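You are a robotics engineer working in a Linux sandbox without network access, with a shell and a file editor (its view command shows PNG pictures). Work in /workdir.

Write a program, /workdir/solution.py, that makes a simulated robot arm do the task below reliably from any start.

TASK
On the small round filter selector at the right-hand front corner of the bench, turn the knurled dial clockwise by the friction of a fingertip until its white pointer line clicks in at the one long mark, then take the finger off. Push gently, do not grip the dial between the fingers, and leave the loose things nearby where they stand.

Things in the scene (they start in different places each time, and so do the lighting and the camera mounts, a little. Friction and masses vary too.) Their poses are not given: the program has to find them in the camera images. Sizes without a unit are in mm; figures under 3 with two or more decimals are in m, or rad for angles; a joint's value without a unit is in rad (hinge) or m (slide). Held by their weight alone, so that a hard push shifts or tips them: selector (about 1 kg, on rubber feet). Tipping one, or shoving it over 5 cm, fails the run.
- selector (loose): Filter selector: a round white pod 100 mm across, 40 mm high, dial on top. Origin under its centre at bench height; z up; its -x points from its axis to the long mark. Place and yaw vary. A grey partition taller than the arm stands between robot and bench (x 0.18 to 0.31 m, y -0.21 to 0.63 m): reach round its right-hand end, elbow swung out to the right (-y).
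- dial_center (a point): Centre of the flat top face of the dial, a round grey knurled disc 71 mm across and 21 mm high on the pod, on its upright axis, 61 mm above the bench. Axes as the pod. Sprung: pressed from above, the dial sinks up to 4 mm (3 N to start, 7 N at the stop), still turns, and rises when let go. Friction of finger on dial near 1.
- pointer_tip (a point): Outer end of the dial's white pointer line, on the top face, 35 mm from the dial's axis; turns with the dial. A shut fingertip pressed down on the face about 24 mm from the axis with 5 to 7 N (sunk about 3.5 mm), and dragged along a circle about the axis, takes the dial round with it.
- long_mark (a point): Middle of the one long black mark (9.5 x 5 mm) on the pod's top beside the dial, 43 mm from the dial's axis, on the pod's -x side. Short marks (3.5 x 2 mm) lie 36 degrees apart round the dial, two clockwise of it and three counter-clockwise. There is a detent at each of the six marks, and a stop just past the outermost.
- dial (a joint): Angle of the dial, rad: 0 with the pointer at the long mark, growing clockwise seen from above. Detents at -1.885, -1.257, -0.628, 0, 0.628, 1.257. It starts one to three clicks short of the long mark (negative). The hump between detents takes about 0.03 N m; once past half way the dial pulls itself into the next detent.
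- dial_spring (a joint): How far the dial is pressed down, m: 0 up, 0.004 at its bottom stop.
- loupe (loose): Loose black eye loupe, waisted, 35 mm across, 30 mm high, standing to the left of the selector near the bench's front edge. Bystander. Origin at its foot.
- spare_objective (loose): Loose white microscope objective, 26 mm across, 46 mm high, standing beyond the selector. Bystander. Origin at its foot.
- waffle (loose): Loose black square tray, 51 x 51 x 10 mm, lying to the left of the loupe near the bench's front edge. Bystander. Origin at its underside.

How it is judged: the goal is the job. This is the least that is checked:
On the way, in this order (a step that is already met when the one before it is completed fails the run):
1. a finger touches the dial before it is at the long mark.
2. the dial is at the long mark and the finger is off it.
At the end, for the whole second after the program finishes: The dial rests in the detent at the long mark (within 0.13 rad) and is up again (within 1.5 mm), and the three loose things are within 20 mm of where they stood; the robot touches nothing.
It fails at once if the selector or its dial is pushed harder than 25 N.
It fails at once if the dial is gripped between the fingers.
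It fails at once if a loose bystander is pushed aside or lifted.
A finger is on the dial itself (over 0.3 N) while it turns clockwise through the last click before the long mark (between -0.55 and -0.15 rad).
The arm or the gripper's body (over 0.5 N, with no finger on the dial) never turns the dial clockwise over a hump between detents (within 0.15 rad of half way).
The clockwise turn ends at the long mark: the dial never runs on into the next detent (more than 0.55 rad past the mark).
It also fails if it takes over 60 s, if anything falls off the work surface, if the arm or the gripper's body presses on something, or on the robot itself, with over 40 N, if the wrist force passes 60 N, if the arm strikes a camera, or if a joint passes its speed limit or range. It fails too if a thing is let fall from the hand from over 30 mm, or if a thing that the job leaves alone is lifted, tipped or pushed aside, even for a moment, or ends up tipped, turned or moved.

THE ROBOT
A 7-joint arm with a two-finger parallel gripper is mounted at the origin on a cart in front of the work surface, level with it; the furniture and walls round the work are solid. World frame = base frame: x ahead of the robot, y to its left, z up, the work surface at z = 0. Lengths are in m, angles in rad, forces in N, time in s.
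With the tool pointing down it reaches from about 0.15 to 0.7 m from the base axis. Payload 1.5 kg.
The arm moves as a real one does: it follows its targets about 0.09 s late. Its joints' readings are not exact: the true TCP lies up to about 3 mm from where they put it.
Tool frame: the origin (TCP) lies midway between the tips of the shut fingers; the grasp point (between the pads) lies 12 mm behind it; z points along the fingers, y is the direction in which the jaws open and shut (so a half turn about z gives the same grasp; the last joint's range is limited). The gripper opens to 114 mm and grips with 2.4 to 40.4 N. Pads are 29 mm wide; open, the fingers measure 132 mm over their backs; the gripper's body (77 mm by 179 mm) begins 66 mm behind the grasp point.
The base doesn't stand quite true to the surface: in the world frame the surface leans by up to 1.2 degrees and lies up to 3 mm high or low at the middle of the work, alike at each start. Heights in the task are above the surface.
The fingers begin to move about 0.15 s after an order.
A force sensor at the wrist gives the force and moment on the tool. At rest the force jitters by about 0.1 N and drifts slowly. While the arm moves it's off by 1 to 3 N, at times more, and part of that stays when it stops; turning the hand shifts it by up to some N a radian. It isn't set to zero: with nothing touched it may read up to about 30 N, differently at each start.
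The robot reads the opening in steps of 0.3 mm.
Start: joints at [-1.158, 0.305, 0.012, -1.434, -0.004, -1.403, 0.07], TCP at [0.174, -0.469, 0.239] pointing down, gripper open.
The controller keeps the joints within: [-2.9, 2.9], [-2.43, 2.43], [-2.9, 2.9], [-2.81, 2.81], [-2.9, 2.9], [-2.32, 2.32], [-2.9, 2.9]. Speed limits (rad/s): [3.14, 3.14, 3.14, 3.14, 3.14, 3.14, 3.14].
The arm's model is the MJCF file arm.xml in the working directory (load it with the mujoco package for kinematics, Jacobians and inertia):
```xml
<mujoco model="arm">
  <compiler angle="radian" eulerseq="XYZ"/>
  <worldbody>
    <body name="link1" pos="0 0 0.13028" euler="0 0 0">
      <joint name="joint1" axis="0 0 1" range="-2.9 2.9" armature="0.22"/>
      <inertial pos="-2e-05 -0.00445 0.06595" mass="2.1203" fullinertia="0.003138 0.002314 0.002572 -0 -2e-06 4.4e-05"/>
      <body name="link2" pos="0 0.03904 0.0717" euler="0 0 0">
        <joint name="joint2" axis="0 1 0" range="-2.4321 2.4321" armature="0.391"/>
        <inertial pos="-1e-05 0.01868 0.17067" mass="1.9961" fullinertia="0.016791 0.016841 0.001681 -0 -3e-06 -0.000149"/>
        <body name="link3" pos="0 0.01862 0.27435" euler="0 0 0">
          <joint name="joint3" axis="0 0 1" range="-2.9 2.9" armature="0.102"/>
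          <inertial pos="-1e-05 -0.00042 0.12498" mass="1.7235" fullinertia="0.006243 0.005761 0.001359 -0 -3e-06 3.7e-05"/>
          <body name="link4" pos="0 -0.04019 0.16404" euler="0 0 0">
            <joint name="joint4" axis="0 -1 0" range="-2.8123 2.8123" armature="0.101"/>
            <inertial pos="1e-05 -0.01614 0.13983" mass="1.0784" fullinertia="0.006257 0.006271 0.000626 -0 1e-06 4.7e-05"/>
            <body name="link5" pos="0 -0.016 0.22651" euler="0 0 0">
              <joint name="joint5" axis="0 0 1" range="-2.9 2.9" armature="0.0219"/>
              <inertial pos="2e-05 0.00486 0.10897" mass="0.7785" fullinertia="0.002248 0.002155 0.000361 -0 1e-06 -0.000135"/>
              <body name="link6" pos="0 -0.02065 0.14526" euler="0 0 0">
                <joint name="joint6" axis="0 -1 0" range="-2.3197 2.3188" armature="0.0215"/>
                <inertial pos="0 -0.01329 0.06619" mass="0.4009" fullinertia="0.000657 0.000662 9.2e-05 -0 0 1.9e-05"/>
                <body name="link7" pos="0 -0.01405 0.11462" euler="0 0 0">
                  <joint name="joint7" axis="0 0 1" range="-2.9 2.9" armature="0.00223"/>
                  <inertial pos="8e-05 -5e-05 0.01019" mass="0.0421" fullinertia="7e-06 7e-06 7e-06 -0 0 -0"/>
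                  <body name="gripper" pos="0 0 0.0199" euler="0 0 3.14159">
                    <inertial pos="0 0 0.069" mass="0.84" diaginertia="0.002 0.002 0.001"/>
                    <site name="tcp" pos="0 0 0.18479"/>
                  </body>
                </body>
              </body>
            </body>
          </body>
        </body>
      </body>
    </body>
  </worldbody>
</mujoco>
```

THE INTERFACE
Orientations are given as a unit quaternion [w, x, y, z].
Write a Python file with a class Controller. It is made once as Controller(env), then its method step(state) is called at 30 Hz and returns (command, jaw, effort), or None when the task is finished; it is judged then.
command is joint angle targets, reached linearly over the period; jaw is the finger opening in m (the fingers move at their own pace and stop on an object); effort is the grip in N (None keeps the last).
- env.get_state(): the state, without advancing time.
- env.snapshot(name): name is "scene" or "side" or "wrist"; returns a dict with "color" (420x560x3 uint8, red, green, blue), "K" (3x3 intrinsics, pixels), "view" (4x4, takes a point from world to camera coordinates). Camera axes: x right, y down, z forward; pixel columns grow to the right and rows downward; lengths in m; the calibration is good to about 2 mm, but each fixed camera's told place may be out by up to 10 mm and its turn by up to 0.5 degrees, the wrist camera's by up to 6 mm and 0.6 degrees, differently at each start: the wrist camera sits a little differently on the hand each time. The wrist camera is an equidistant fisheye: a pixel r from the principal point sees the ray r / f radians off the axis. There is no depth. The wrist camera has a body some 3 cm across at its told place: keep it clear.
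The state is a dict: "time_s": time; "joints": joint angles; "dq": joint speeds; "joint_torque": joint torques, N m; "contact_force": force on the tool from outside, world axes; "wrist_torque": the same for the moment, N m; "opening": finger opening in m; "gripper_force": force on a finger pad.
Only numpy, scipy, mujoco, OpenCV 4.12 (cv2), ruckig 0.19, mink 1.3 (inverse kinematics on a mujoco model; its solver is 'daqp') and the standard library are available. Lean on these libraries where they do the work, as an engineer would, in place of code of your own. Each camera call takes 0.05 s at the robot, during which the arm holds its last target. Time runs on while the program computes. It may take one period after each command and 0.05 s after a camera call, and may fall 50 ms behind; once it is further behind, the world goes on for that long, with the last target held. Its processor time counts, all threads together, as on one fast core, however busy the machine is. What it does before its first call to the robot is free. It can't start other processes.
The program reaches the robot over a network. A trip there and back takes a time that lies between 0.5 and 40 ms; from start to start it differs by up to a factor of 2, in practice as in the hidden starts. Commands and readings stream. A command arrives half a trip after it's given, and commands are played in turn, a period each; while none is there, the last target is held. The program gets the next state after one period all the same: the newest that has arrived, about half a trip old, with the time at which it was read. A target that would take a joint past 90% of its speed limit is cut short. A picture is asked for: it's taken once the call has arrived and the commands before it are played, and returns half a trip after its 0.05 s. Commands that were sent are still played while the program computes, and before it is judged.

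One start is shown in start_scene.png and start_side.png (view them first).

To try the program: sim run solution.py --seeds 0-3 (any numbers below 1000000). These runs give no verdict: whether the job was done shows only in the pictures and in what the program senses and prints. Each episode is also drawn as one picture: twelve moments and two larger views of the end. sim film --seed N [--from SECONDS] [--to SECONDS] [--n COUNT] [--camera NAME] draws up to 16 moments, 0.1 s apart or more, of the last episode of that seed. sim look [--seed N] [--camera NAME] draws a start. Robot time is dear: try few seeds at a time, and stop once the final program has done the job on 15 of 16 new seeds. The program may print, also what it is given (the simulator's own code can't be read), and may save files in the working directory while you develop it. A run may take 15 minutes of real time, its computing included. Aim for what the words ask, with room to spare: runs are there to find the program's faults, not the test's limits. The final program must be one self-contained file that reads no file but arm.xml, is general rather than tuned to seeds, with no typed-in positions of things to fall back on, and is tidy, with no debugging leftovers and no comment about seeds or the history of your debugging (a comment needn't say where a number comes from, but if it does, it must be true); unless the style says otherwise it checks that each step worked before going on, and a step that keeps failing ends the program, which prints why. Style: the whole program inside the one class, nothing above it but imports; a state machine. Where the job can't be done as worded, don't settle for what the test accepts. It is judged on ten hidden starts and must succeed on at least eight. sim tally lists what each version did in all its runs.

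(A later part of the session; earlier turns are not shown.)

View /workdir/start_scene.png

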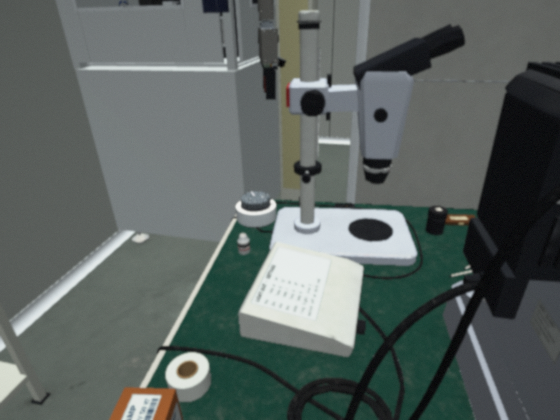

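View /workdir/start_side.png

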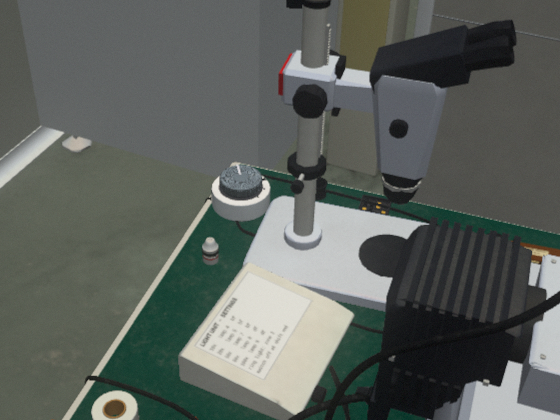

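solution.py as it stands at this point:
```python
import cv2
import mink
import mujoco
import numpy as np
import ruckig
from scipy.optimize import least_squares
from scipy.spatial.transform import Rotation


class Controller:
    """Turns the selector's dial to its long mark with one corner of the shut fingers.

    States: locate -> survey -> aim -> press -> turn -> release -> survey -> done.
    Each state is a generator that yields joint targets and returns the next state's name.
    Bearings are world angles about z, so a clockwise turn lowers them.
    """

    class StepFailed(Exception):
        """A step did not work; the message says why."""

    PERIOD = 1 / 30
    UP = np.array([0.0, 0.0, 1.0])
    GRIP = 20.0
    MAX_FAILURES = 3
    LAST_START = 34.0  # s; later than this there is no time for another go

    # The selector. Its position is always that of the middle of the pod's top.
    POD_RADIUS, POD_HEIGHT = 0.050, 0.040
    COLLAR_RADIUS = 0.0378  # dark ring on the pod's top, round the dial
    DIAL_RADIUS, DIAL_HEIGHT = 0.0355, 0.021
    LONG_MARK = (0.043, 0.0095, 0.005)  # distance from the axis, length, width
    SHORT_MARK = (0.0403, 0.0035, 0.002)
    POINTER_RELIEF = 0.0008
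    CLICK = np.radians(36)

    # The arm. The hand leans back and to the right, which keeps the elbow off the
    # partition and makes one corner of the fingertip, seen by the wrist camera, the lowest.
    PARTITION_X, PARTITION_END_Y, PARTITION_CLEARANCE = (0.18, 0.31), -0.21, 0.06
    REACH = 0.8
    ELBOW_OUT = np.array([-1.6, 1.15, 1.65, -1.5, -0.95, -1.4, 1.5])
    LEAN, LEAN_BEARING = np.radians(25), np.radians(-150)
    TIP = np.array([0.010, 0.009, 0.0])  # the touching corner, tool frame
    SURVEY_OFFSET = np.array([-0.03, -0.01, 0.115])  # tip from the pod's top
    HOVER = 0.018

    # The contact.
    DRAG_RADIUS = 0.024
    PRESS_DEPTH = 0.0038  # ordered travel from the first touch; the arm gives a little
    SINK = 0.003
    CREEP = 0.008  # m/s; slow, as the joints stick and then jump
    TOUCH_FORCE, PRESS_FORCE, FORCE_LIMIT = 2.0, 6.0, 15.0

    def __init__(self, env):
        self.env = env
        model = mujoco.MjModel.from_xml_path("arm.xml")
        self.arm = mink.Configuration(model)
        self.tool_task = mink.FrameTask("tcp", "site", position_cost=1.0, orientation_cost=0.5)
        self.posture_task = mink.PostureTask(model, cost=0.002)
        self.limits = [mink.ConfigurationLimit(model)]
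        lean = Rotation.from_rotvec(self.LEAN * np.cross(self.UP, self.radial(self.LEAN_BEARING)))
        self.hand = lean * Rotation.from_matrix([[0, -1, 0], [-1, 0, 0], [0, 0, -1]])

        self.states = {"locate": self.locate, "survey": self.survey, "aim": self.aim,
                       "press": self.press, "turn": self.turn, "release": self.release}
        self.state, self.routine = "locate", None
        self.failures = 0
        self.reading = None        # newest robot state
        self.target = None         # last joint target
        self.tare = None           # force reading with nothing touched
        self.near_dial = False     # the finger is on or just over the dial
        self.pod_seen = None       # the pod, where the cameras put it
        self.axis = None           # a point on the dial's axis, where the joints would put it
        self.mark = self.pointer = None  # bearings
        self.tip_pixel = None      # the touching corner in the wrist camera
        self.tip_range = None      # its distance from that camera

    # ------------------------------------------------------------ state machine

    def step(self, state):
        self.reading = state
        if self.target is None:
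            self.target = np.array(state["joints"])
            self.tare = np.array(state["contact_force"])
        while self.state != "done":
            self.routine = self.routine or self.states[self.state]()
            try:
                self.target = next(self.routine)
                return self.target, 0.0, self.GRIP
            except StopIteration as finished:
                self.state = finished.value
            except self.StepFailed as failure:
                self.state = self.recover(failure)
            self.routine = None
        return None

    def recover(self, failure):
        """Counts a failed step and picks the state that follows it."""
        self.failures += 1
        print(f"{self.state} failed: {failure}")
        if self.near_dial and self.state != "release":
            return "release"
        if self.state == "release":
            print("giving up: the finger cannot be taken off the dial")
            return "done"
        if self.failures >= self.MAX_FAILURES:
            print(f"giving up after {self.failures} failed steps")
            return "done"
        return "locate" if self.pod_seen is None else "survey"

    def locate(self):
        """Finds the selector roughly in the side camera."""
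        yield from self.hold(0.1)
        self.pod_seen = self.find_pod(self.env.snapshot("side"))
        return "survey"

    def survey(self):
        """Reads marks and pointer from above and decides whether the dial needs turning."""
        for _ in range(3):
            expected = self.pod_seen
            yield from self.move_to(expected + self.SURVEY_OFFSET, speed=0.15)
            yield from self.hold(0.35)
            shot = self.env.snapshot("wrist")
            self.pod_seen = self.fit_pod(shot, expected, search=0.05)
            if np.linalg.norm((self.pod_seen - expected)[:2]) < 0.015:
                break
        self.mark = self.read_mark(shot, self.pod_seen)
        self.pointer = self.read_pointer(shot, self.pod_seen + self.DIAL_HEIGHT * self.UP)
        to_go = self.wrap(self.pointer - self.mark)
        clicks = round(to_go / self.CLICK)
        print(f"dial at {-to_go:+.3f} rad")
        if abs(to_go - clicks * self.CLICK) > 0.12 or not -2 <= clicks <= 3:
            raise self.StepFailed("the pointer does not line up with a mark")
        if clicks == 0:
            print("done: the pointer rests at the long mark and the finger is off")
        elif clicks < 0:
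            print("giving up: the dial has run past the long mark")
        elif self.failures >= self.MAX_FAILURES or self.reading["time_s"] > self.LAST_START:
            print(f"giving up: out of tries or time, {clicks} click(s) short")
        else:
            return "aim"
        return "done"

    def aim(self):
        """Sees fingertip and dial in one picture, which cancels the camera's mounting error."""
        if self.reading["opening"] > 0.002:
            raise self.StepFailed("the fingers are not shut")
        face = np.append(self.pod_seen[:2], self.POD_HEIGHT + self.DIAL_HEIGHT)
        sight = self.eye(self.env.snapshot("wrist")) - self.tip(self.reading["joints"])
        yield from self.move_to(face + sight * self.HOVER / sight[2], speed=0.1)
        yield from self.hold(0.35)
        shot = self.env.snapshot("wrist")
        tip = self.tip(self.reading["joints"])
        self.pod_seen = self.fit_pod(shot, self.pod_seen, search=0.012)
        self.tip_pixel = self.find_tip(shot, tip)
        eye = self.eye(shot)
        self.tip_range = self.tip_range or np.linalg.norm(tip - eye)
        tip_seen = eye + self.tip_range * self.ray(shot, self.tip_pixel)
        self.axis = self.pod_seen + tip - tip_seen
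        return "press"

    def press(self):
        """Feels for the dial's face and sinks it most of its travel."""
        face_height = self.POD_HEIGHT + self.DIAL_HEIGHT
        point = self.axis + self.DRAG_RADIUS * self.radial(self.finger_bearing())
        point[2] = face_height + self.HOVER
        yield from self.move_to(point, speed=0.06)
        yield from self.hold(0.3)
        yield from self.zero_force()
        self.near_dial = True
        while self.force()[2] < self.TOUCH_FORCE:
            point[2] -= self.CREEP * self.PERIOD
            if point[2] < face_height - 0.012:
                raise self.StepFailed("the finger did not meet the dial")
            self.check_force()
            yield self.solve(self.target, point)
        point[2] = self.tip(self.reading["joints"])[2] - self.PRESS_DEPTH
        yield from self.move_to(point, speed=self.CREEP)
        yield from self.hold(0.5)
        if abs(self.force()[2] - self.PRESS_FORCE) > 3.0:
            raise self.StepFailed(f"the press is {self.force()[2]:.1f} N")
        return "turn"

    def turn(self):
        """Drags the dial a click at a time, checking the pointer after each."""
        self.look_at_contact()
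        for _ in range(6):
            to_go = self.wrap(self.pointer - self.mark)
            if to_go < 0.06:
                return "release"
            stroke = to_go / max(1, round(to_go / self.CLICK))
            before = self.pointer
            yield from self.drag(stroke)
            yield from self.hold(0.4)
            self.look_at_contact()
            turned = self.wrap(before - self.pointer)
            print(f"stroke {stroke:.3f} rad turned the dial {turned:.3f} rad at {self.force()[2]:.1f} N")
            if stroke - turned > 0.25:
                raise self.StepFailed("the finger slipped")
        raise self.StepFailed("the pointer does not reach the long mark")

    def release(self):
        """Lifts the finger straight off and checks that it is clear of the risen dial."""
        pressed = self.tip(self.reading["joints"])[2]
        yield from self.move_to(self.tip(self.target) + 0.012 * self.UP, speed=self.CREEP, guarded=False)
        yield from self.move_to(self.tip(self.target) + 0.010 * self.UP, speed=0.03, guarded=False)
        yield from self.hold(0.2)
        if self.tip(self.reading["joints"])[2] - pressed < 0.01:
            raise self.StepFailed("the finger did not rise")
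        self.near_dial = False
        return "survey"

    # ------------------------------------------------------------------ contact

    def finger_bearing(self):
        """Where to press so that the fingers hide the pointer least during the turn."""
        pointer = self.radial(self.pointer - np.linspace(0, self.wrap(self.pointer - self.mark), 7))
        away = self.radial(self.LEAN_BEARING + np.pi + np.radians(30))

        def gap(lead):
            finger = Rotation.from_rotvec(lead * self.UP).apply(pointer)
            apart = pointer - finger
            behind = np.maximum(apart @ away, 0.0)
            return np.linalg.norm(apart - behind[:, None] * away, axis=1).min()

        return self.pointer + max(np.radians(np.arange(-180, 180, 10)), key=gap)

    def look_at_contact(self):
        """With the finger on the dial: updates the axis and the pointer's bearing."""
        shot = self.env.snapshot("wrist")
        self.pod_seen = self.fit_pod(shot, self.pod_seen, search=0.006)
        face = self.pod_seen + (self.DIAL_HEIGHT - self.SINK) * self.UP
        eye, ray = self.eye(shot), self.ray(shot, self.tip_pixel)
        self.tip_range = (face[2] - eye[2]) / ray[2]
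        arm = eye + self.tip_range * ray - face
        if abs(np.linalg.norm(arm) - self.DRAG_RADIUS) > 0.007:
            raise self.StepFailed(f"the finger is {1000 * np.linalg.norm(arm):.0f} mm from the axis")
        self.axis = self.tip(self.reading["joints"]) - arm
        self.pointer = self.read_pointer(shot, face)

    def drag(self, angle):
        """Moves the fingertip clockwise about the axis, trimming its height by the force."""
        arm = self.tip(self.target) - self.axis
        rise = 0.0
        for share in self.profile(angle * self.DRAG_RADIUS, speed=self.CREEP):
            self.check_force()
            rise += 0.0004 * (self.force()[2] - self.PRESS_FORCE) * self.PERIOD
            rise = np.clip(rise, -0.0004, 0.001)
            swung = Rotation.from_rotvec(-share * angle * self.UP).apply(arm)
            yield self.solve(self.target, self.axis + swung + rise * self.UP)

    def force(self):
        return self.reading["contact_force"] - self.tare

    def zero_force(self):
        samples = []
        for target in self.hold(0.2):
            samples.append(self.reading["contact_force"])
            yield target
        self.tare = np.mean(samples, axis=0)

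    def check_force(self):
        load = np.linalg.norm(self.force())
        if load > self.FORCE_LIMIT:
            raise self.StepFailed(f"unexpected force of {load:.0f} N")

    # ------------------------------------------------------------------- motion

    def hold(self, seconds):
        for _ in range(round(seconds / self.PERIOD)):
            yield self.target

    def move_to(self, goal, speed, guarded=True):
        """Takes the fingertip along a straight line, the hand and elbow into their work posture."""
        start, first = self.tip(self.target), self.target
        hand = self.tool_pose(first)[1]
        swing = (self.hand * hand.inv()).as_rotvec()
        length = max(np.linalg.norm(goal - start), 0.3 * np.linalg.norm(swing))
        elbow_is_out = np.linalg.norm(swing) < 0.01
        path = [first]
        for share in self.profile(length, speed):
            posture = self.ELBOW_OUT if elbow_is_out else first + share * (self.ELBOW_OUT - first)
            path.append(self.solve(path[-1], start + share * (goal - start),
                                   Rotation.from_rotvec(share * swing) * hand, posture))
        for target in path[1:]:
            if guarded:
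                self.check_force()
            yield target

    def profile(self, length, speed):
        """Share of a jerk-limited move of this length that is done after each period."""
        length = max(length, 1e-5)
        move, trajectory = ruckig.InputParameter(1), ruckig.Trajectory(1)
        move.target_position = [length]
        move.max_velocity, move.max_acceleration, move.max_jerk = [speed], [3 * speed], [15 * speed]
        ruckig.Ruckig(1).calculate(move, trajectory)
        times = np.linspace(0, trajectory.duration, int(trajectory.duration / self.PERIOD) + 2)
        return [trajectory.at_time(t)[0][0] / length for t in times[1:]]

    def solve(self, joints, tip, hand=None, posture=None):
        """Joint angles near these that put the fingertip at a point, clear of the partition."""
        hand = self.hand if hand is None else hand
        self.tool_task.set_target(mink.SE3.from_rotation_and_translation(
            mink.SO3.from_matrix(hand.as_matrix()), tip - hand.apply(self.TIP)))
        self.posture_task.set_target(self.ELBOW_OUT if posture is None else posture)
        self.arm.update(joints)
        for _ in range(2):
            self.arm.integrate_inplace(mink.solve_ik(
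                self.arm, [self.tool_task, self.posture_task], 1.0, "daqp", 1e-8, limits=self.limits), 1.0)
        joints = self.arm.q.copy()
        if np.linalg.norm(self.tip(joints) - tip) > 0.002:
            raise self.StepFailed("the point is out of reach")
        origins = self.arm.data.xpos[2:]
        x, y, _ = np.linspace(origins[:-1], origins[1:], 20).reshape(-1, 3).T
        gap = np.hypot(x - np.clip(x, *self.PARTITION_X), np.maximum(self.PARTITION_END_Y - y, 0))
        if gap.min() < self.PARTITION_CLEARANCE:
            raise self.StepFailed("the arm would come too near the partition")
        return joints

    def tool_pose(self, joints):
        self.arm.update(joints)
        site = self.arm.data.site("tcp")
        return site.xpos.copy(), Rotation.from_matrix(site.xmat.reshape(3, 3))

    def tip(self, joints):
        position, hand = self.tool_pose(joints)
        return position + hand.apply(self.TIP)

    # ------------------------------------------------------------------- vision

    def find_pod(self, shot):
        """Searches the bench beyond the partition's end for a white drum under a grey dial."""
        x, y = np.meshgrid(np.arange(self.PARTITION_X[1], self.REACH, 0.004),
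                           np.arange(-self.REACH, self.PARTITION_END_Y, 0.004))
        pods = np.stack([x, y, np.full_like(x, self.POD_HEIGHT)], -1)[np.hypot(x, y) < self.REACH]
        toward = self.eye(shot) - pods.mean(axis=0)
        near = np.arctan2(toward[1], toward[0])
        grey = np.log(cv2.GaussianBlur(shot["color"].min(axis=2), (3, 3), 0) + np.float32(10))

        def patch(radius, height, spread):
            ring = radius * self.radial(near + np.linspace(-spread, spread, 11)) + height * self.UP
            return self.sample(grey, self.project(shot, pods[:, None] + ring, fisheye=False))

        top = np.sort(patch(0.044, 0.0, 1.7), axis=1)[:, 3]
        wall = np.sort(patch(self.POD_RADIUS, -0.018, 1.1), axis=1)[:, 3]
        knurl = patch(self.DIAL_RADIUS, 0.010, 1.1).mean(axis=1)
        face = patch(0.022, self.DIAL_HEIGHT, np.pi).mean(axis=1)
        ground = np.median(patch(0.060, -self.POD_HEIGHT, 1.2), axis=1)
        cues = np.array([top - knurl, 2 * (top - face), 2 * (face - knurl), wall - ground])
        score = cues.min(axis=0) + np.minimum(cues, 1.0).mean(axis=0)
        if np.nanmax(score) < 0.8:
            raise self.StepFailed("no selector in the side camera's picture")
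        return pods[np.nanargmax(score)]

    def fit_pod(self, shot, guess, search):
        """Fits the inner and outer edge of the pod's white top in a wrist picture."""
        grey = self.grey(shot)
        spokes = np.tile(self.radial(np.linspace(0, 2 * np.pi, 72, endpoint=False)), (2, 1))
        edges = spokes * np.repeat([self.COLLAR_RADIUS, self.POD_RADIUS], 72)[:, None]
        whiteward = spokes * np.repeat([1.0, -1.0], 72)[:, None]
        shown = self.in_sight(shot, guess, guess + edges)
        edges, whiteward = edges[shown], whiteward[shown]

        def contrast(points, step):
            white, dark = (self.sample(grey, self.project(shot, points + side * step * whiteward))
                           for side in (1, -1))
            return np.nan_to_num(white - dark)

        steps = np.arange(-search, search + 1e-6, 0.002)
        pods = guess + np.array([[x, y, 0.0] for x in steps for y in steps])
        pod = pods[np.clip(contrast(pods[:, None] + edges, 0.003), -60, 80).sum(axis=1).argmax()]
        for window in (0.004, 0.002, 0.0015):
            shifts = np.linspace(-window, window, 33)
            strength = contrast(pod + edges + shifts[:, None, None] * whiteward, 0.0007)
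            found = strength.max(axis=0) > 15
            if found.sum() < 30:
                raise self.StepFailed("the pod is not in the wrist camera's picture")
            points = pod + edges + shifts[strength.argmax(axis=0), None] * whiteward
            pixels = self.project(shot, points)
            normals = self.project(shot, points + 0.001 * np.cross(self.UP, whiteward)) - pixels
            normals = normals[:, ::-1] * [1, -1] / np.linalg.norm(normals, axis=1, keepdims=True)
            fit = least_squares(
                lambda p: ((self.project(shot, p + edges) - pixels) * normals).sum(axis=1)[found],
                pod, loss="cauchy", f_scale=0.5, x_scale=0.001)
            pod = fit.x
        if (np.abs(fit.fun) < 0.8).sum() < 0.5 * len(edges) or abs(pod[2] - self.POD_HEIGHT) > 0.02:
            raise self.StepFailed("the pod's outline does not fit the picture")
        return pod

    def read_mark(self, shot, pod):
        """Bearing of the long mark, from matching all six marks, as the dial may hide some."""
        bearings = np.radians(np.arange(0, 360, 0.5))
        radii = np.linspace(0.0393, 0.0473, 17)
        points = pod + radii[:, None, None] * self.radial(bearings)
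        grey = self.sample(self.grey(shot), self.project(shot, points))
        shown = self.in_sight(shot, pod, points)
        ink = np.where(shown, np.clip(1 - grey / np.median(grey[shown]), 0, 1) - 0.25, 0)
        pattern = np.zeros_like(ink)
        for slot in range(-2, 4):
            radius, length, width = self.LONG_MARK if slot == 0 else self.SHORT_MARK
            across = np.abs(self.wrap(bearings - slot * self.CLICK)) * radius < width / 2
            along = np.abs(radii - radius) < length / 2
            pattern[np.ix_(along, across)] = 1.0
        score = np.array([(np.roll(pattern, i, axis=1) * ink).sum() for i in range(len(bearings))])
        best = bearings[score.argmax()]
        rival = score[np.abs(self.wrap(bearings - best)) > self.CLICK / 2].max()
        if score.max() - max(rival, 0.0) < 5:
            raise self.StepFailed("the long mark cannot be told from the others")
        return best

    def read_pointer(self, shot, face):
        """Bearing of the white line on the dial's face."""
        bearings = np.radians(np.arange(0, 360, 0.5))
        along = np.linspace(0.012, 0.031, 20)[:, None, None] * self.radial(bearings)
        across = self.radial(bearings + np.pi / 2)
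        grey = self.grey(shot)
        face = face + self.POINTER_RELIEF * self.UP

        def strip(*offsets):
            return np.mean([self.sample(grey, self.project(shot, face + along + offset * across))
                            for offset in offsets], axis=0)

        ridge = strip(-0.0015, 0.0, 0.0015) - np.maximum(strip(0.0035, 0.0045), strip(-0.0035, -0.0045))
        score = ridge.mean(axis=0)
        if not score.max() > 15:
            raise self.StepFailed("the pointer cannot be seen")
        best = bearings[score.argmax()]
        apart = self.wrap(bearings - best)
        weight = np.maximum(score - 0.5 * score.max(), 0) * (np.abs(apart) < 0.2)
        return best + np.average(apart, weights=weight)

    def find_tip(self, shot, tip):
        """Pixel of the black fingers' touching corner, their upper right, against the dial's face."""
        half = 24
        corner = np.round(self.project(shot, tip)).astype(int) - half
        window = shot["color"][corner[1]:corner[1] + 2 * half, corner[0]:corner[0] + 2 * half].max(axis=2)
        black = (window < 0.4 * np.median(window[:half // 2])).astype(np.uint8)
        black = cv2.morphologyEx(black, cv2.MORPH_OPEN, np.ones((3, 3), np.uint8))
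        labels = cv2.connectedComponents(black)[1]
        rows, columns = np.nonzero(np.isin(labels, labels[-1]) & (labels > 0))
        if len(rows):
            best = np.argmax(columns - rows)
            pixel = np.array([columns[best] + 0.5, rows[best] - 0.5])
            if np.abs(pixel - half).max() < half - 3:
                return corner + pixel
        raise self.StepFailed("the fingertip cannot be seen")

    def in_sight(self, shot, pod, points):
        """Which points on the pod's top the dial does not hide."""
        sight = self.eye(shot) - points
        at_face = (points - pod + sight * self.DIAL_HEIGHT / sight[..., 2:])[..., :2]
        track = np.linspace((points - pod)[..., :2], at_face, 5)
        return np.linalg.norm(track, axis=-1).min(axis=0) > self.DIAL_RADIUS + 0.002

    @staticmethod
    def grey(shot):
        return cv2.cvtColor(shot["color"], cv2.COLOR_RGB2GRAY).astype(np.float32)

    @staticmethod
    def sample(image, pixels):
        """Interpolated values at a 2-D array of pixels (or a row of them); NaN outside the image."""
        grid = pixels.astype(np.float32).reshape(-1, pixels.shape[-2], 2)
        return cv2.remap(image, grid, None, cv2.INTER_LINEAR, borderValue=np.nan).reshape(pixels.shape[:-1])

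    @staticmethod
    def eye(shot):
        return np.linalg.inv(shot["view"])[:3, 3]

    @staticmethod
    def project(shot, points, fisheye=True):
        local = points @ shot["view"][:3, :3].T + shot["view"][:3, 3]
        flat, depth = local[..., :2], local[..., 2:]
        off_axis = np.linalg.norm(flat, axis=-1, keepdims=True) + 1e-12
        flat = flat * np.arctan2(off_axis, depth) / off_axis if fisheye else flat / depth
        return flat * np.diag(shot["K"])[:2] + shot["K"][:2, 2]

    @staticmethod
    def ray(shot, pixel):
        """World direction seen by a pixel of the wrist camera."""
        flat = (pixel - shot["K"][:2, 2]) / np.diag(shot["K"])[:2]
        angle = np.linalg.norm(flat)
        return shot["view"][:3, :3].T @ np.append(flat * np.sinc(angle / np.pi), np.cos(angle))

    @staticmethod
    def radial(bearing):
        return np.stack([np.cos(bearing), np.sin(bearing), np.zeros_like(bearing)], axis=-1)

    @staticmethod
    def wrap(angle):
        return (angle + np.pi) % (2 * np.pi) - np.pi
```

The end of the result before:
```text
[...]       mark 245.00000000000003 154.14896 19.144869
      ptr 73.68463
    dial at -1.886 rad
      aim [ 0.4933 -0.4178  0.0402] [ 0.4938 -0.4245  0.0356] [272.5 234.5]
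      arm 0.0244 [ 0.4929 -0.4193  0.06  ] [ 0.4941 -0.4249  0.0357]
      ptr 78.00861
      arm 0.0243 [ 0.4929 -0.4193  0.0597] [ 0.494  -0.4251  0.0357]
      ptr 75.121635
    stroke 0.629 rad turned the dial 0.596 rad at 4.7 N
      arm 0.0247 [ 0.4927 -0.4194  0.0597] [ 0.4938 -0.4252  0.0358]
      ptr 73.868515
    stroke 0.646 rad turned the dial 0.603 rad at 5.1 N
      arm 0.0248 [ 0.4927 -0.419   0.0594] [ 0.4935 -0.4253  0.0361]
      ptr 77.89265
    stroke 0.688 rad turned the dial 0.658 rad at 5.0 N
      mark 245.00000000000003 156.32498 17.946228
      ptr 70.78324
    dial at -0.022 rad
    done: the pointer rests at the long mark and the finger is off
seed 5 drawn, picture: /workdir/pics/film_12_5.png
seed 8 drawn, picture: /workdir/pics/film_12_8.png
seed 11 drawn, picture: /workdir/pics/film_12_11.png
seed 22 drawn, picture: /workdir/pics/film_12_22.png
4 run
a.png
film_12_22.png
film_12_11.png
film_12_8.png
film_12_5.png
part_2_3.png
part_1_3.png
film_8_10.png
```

```bash
cd /workdir; python3 -c "
import cv2,numpy as np
a=cv2.imread('pics/part_1_3.png')[:300,150:450];b=cv2.imread('pics/part_2_3.png')[:300,150:450]
cv2.imwrite('pics/b.png',cv2.resize(cv2.convertScaleAbs(np.hstack([a,b]),alpha=1.6),None,fx=3,fy=3,interpolation=cv2.INTER_CUBIC))"
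```

View /workdir/pics/b.png

View /workdir/pics/a.png

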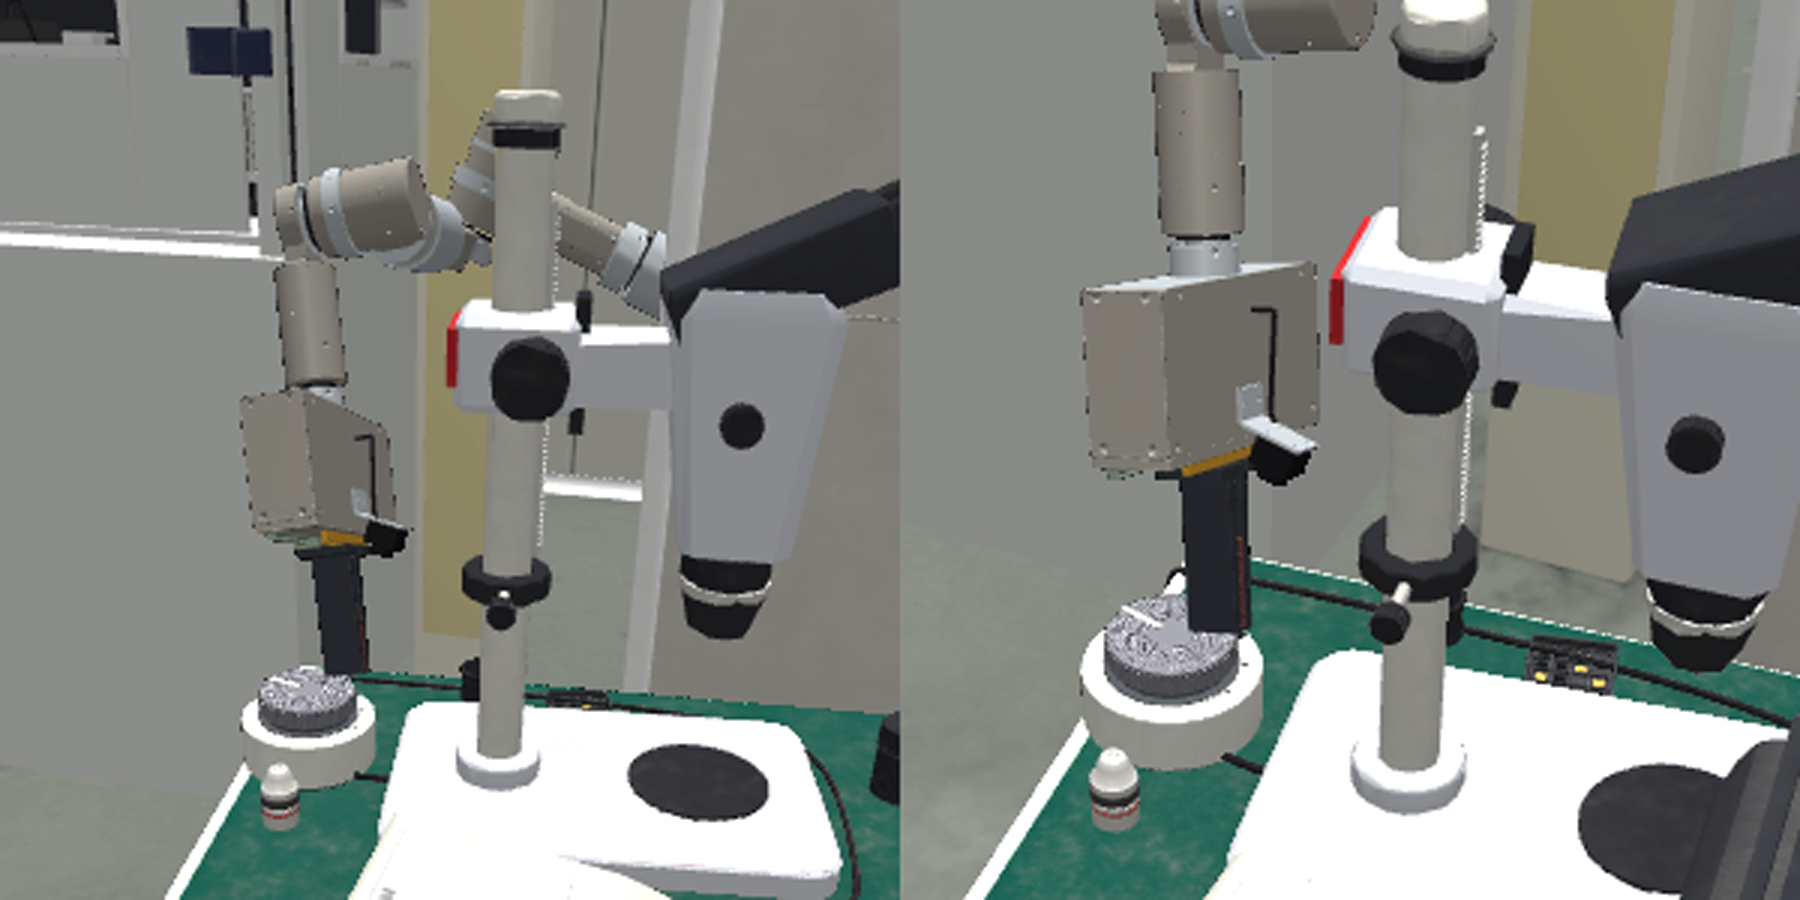

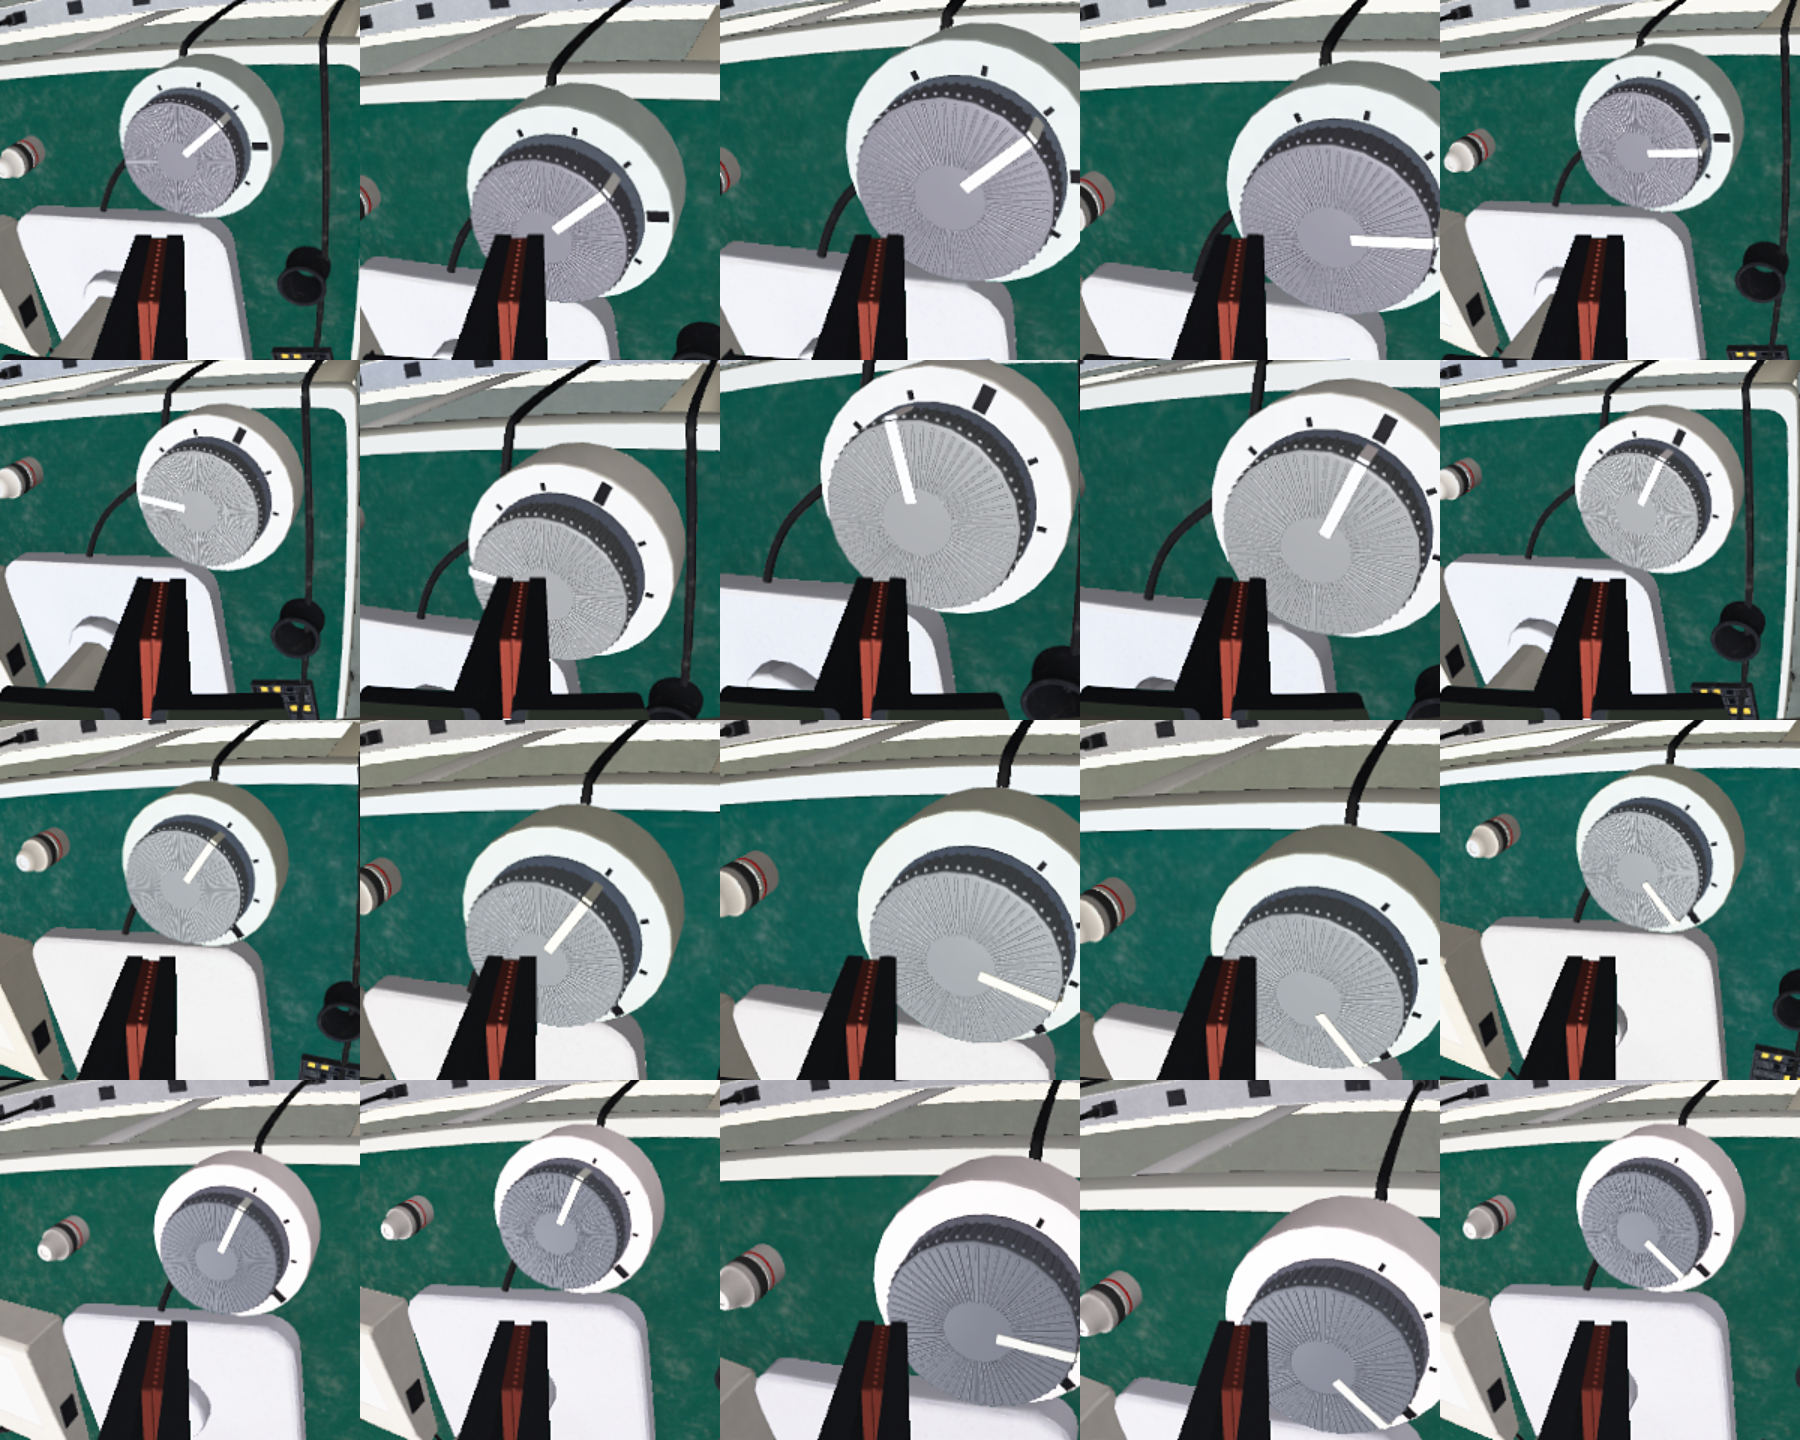

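```bash
cd /workdir; cat > dev/z.py <<'E'
import sys;sys.path.insert(0,'.')
from solution import *
import glob,pickle
c=Controller(None)
for f in sorted(glob.glob('dev/r_*'))[-4:]:
    sh,L=pickle.load(open(f,'rb'))
    T=[l for l in L if l[0]=='turn'];Rl=[l for l in L if l[0]=='release']
    P=np.array([c.tip(l[1]['joints']) for l in T]);F=np.array([l[1]['contact_force']-l[3] for l in T])
    d=P[-1]-P[-40];d[2]=0;d/=np.linalg.norm(d)
    Q=np.array([c.tip(l[1]['joints'])-P[-1] for l in Rl]);Q=Q[Q[:,2]<.0045]
    print('Fz',F[:,2].min().round(1),F[:,2].max().round(1),'overshoot mm',(1e3*((P-P[-1])@d).max()).round(1),'release wander along',(1e3*(Q@d)).min().round(1),(1e3*(Q@d)).max().round(1),'any',(1e3*np.linalg.norm(Q[:,:2],axis=1).max()).round(1))
E
python3 dev/z.py
python3 - <<'E'
s=open('solution.py').read()
def rep(a,b):
    global s
    assert s.count(a)==1,a
    s=s.replace(a,b)
rep("    LAST_START = 34.0  # s; later than this there is no time for another go\n","    TIME_LIMIT, TIME_PER_TRY, TIME_PER_CLICK = 60.0, 14.0, 3.0\n")
rep("""        if clicks == 0:
""","""        finish = self.reading["time_s"] + self.TIME_PER_TRY + clicks * self.TIME_PER_CLICK
        if clicks == 0:
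""")
rep("""self.reading["time_s"] > self.LAST_START""","finish > self.TIME_LIMIT")
rep("""        self.mark = self.read_mark(""","""        self.sight = self.eye(shot) - self.tip(self.reading["joints"])
        self.mark = self.read_mark(""")
rep("""        sight = self.eye(self.env.snapshot("wrist")) - self.tip(self.reading["joints"])
        yield from self.move_to(face + sight * self.HOVER / sight[2], speed=0.1)""","""        yield from self.move_to(face + self.sight * self.HOVER / self.sight[2], speed=0.1)""")
rep("self.tip_range or np.linalg.norm(tip - eye)","self.tip_range or np.linalg.norm(self.sight)")
rep("""        eye = self.eye(shot)
        self.tip_range = self.tip_range or""","""        self.tip_range = self.tip_range or""")
rep("tip_seen = eye + self","tip_seen = self.eye(shot) + self")
rep("away = self.radial(self.LEAN_BEARING + np.pi + np.radians(30))","away = -self.radial(np.arctan2(self.sight[1], self.sight[0]))")
rep("        self.tip_pixel = None  ","        self.sight = None          # from the fingertip to the wrist camera\n        self.tip_pixel = None  ")
rep("        self.mark = self.pointer = None  # bearings\n","        self.mark = None           # bearing of the long mark\n        self.pointer = None        # bearing of the pointer\n")
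rep("Interpolated values at a 2-D array of pixels (or a row of them); NaN outside the image.","Interpolated values at an array of pixels; NaN outside the image.")
open('solution.py','w').write(s)
E
sim run solution.py --seeds 100-103
```

```text
Fz 4.8 6.5 overshoot mm 0.0 release wander along -1.8 0.0 any 2.9
Fz 3.9 7.6 overshoot mm 0.0 release wander along -1.3 0.0 any 2.1
Fz 4.6 7.4 overshoot mm 0.0 release wander along -0.0 0.3 any 4.4
Fz 4.7 7.0 overshoot mm 0.0 release wander along -0.0 0.6 any 4.8
seed 100: ran (25.42 s)
  peaks (forces smoothed over 0.04 s; joint_speed as a share of its limit): {'wrist_N': 6.98, 'joint_speed': 0.36}
  printed:
    dial at -1.925 rad
    stroke 0.640 rad turned the dial 0.626 rad at 5.0 N
    stroke 0.646 rad turned the dial 0.604 rad at 5.5 N
    stroke 0.688 rad turned the dial 0.676 rad at 5.5 N
    dial at +0.024 rad
    done: the pointer rests at the long mark and the finger is off
seed 101: ran (23.68 s, 0.08 s of it while the program computed)
  peaks (forces smoothed over 0.04 s; joint_speed as a share of its limit): {'wrist_N': 7.34, 'joint_speed': 0.32}
  printed:
    dial at -1.285 rad
    stroke 0.636 rad turned the dial 0.641 rad at 5.4 N
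    stroke 0.631 rad turned the dial 0.645 rad at 5.1 N
    dial at +0.025 rad
    done: the pointer rests at the long mark and the finger is off
seed 102: ran (20.07 s, 0.06 s of it while the program computed)
  peaks (forces smoothed over 0.04 s; joint_speed as a share of its limit): {'wrist_N': 6.88, 'joint_speed': 0.4}
  printed:
    dial at -0.621 rad
    stroke 0.611 rad turned the dial 0.552 rad at 4.6 N
    dial at +0.022 rad
    done: the pointer rests at the long mark and the finger is off
seed 103: ran (23.06 s)
  peaks (forces smoothed over 0.04 s; joint_speed as a share of its limit): {'wrist_N': 6.96, 'joint_speed': 0.45}
  printed:
    dial at -1.280 rad
    stroke 0.637 rad turned the dial 0.616 rad at 5.4 N
    stroke 0.657 rad turned the dial 0.640 rad at 5.2 N
    dial at -0.015 rad
    done: the pointer rests at the long mark and the finger is off
seed 100 drawn, picture: /workdir/pics/film_16_100.png
seed 101 drawn, picture: /workdir/pics/film_16_101.png
seed 102 drawn, picture: /workdir/pics/film_16_102.png
seed 103 drawn, picture: /workdir/pics/film_16_103.png
4 run
```

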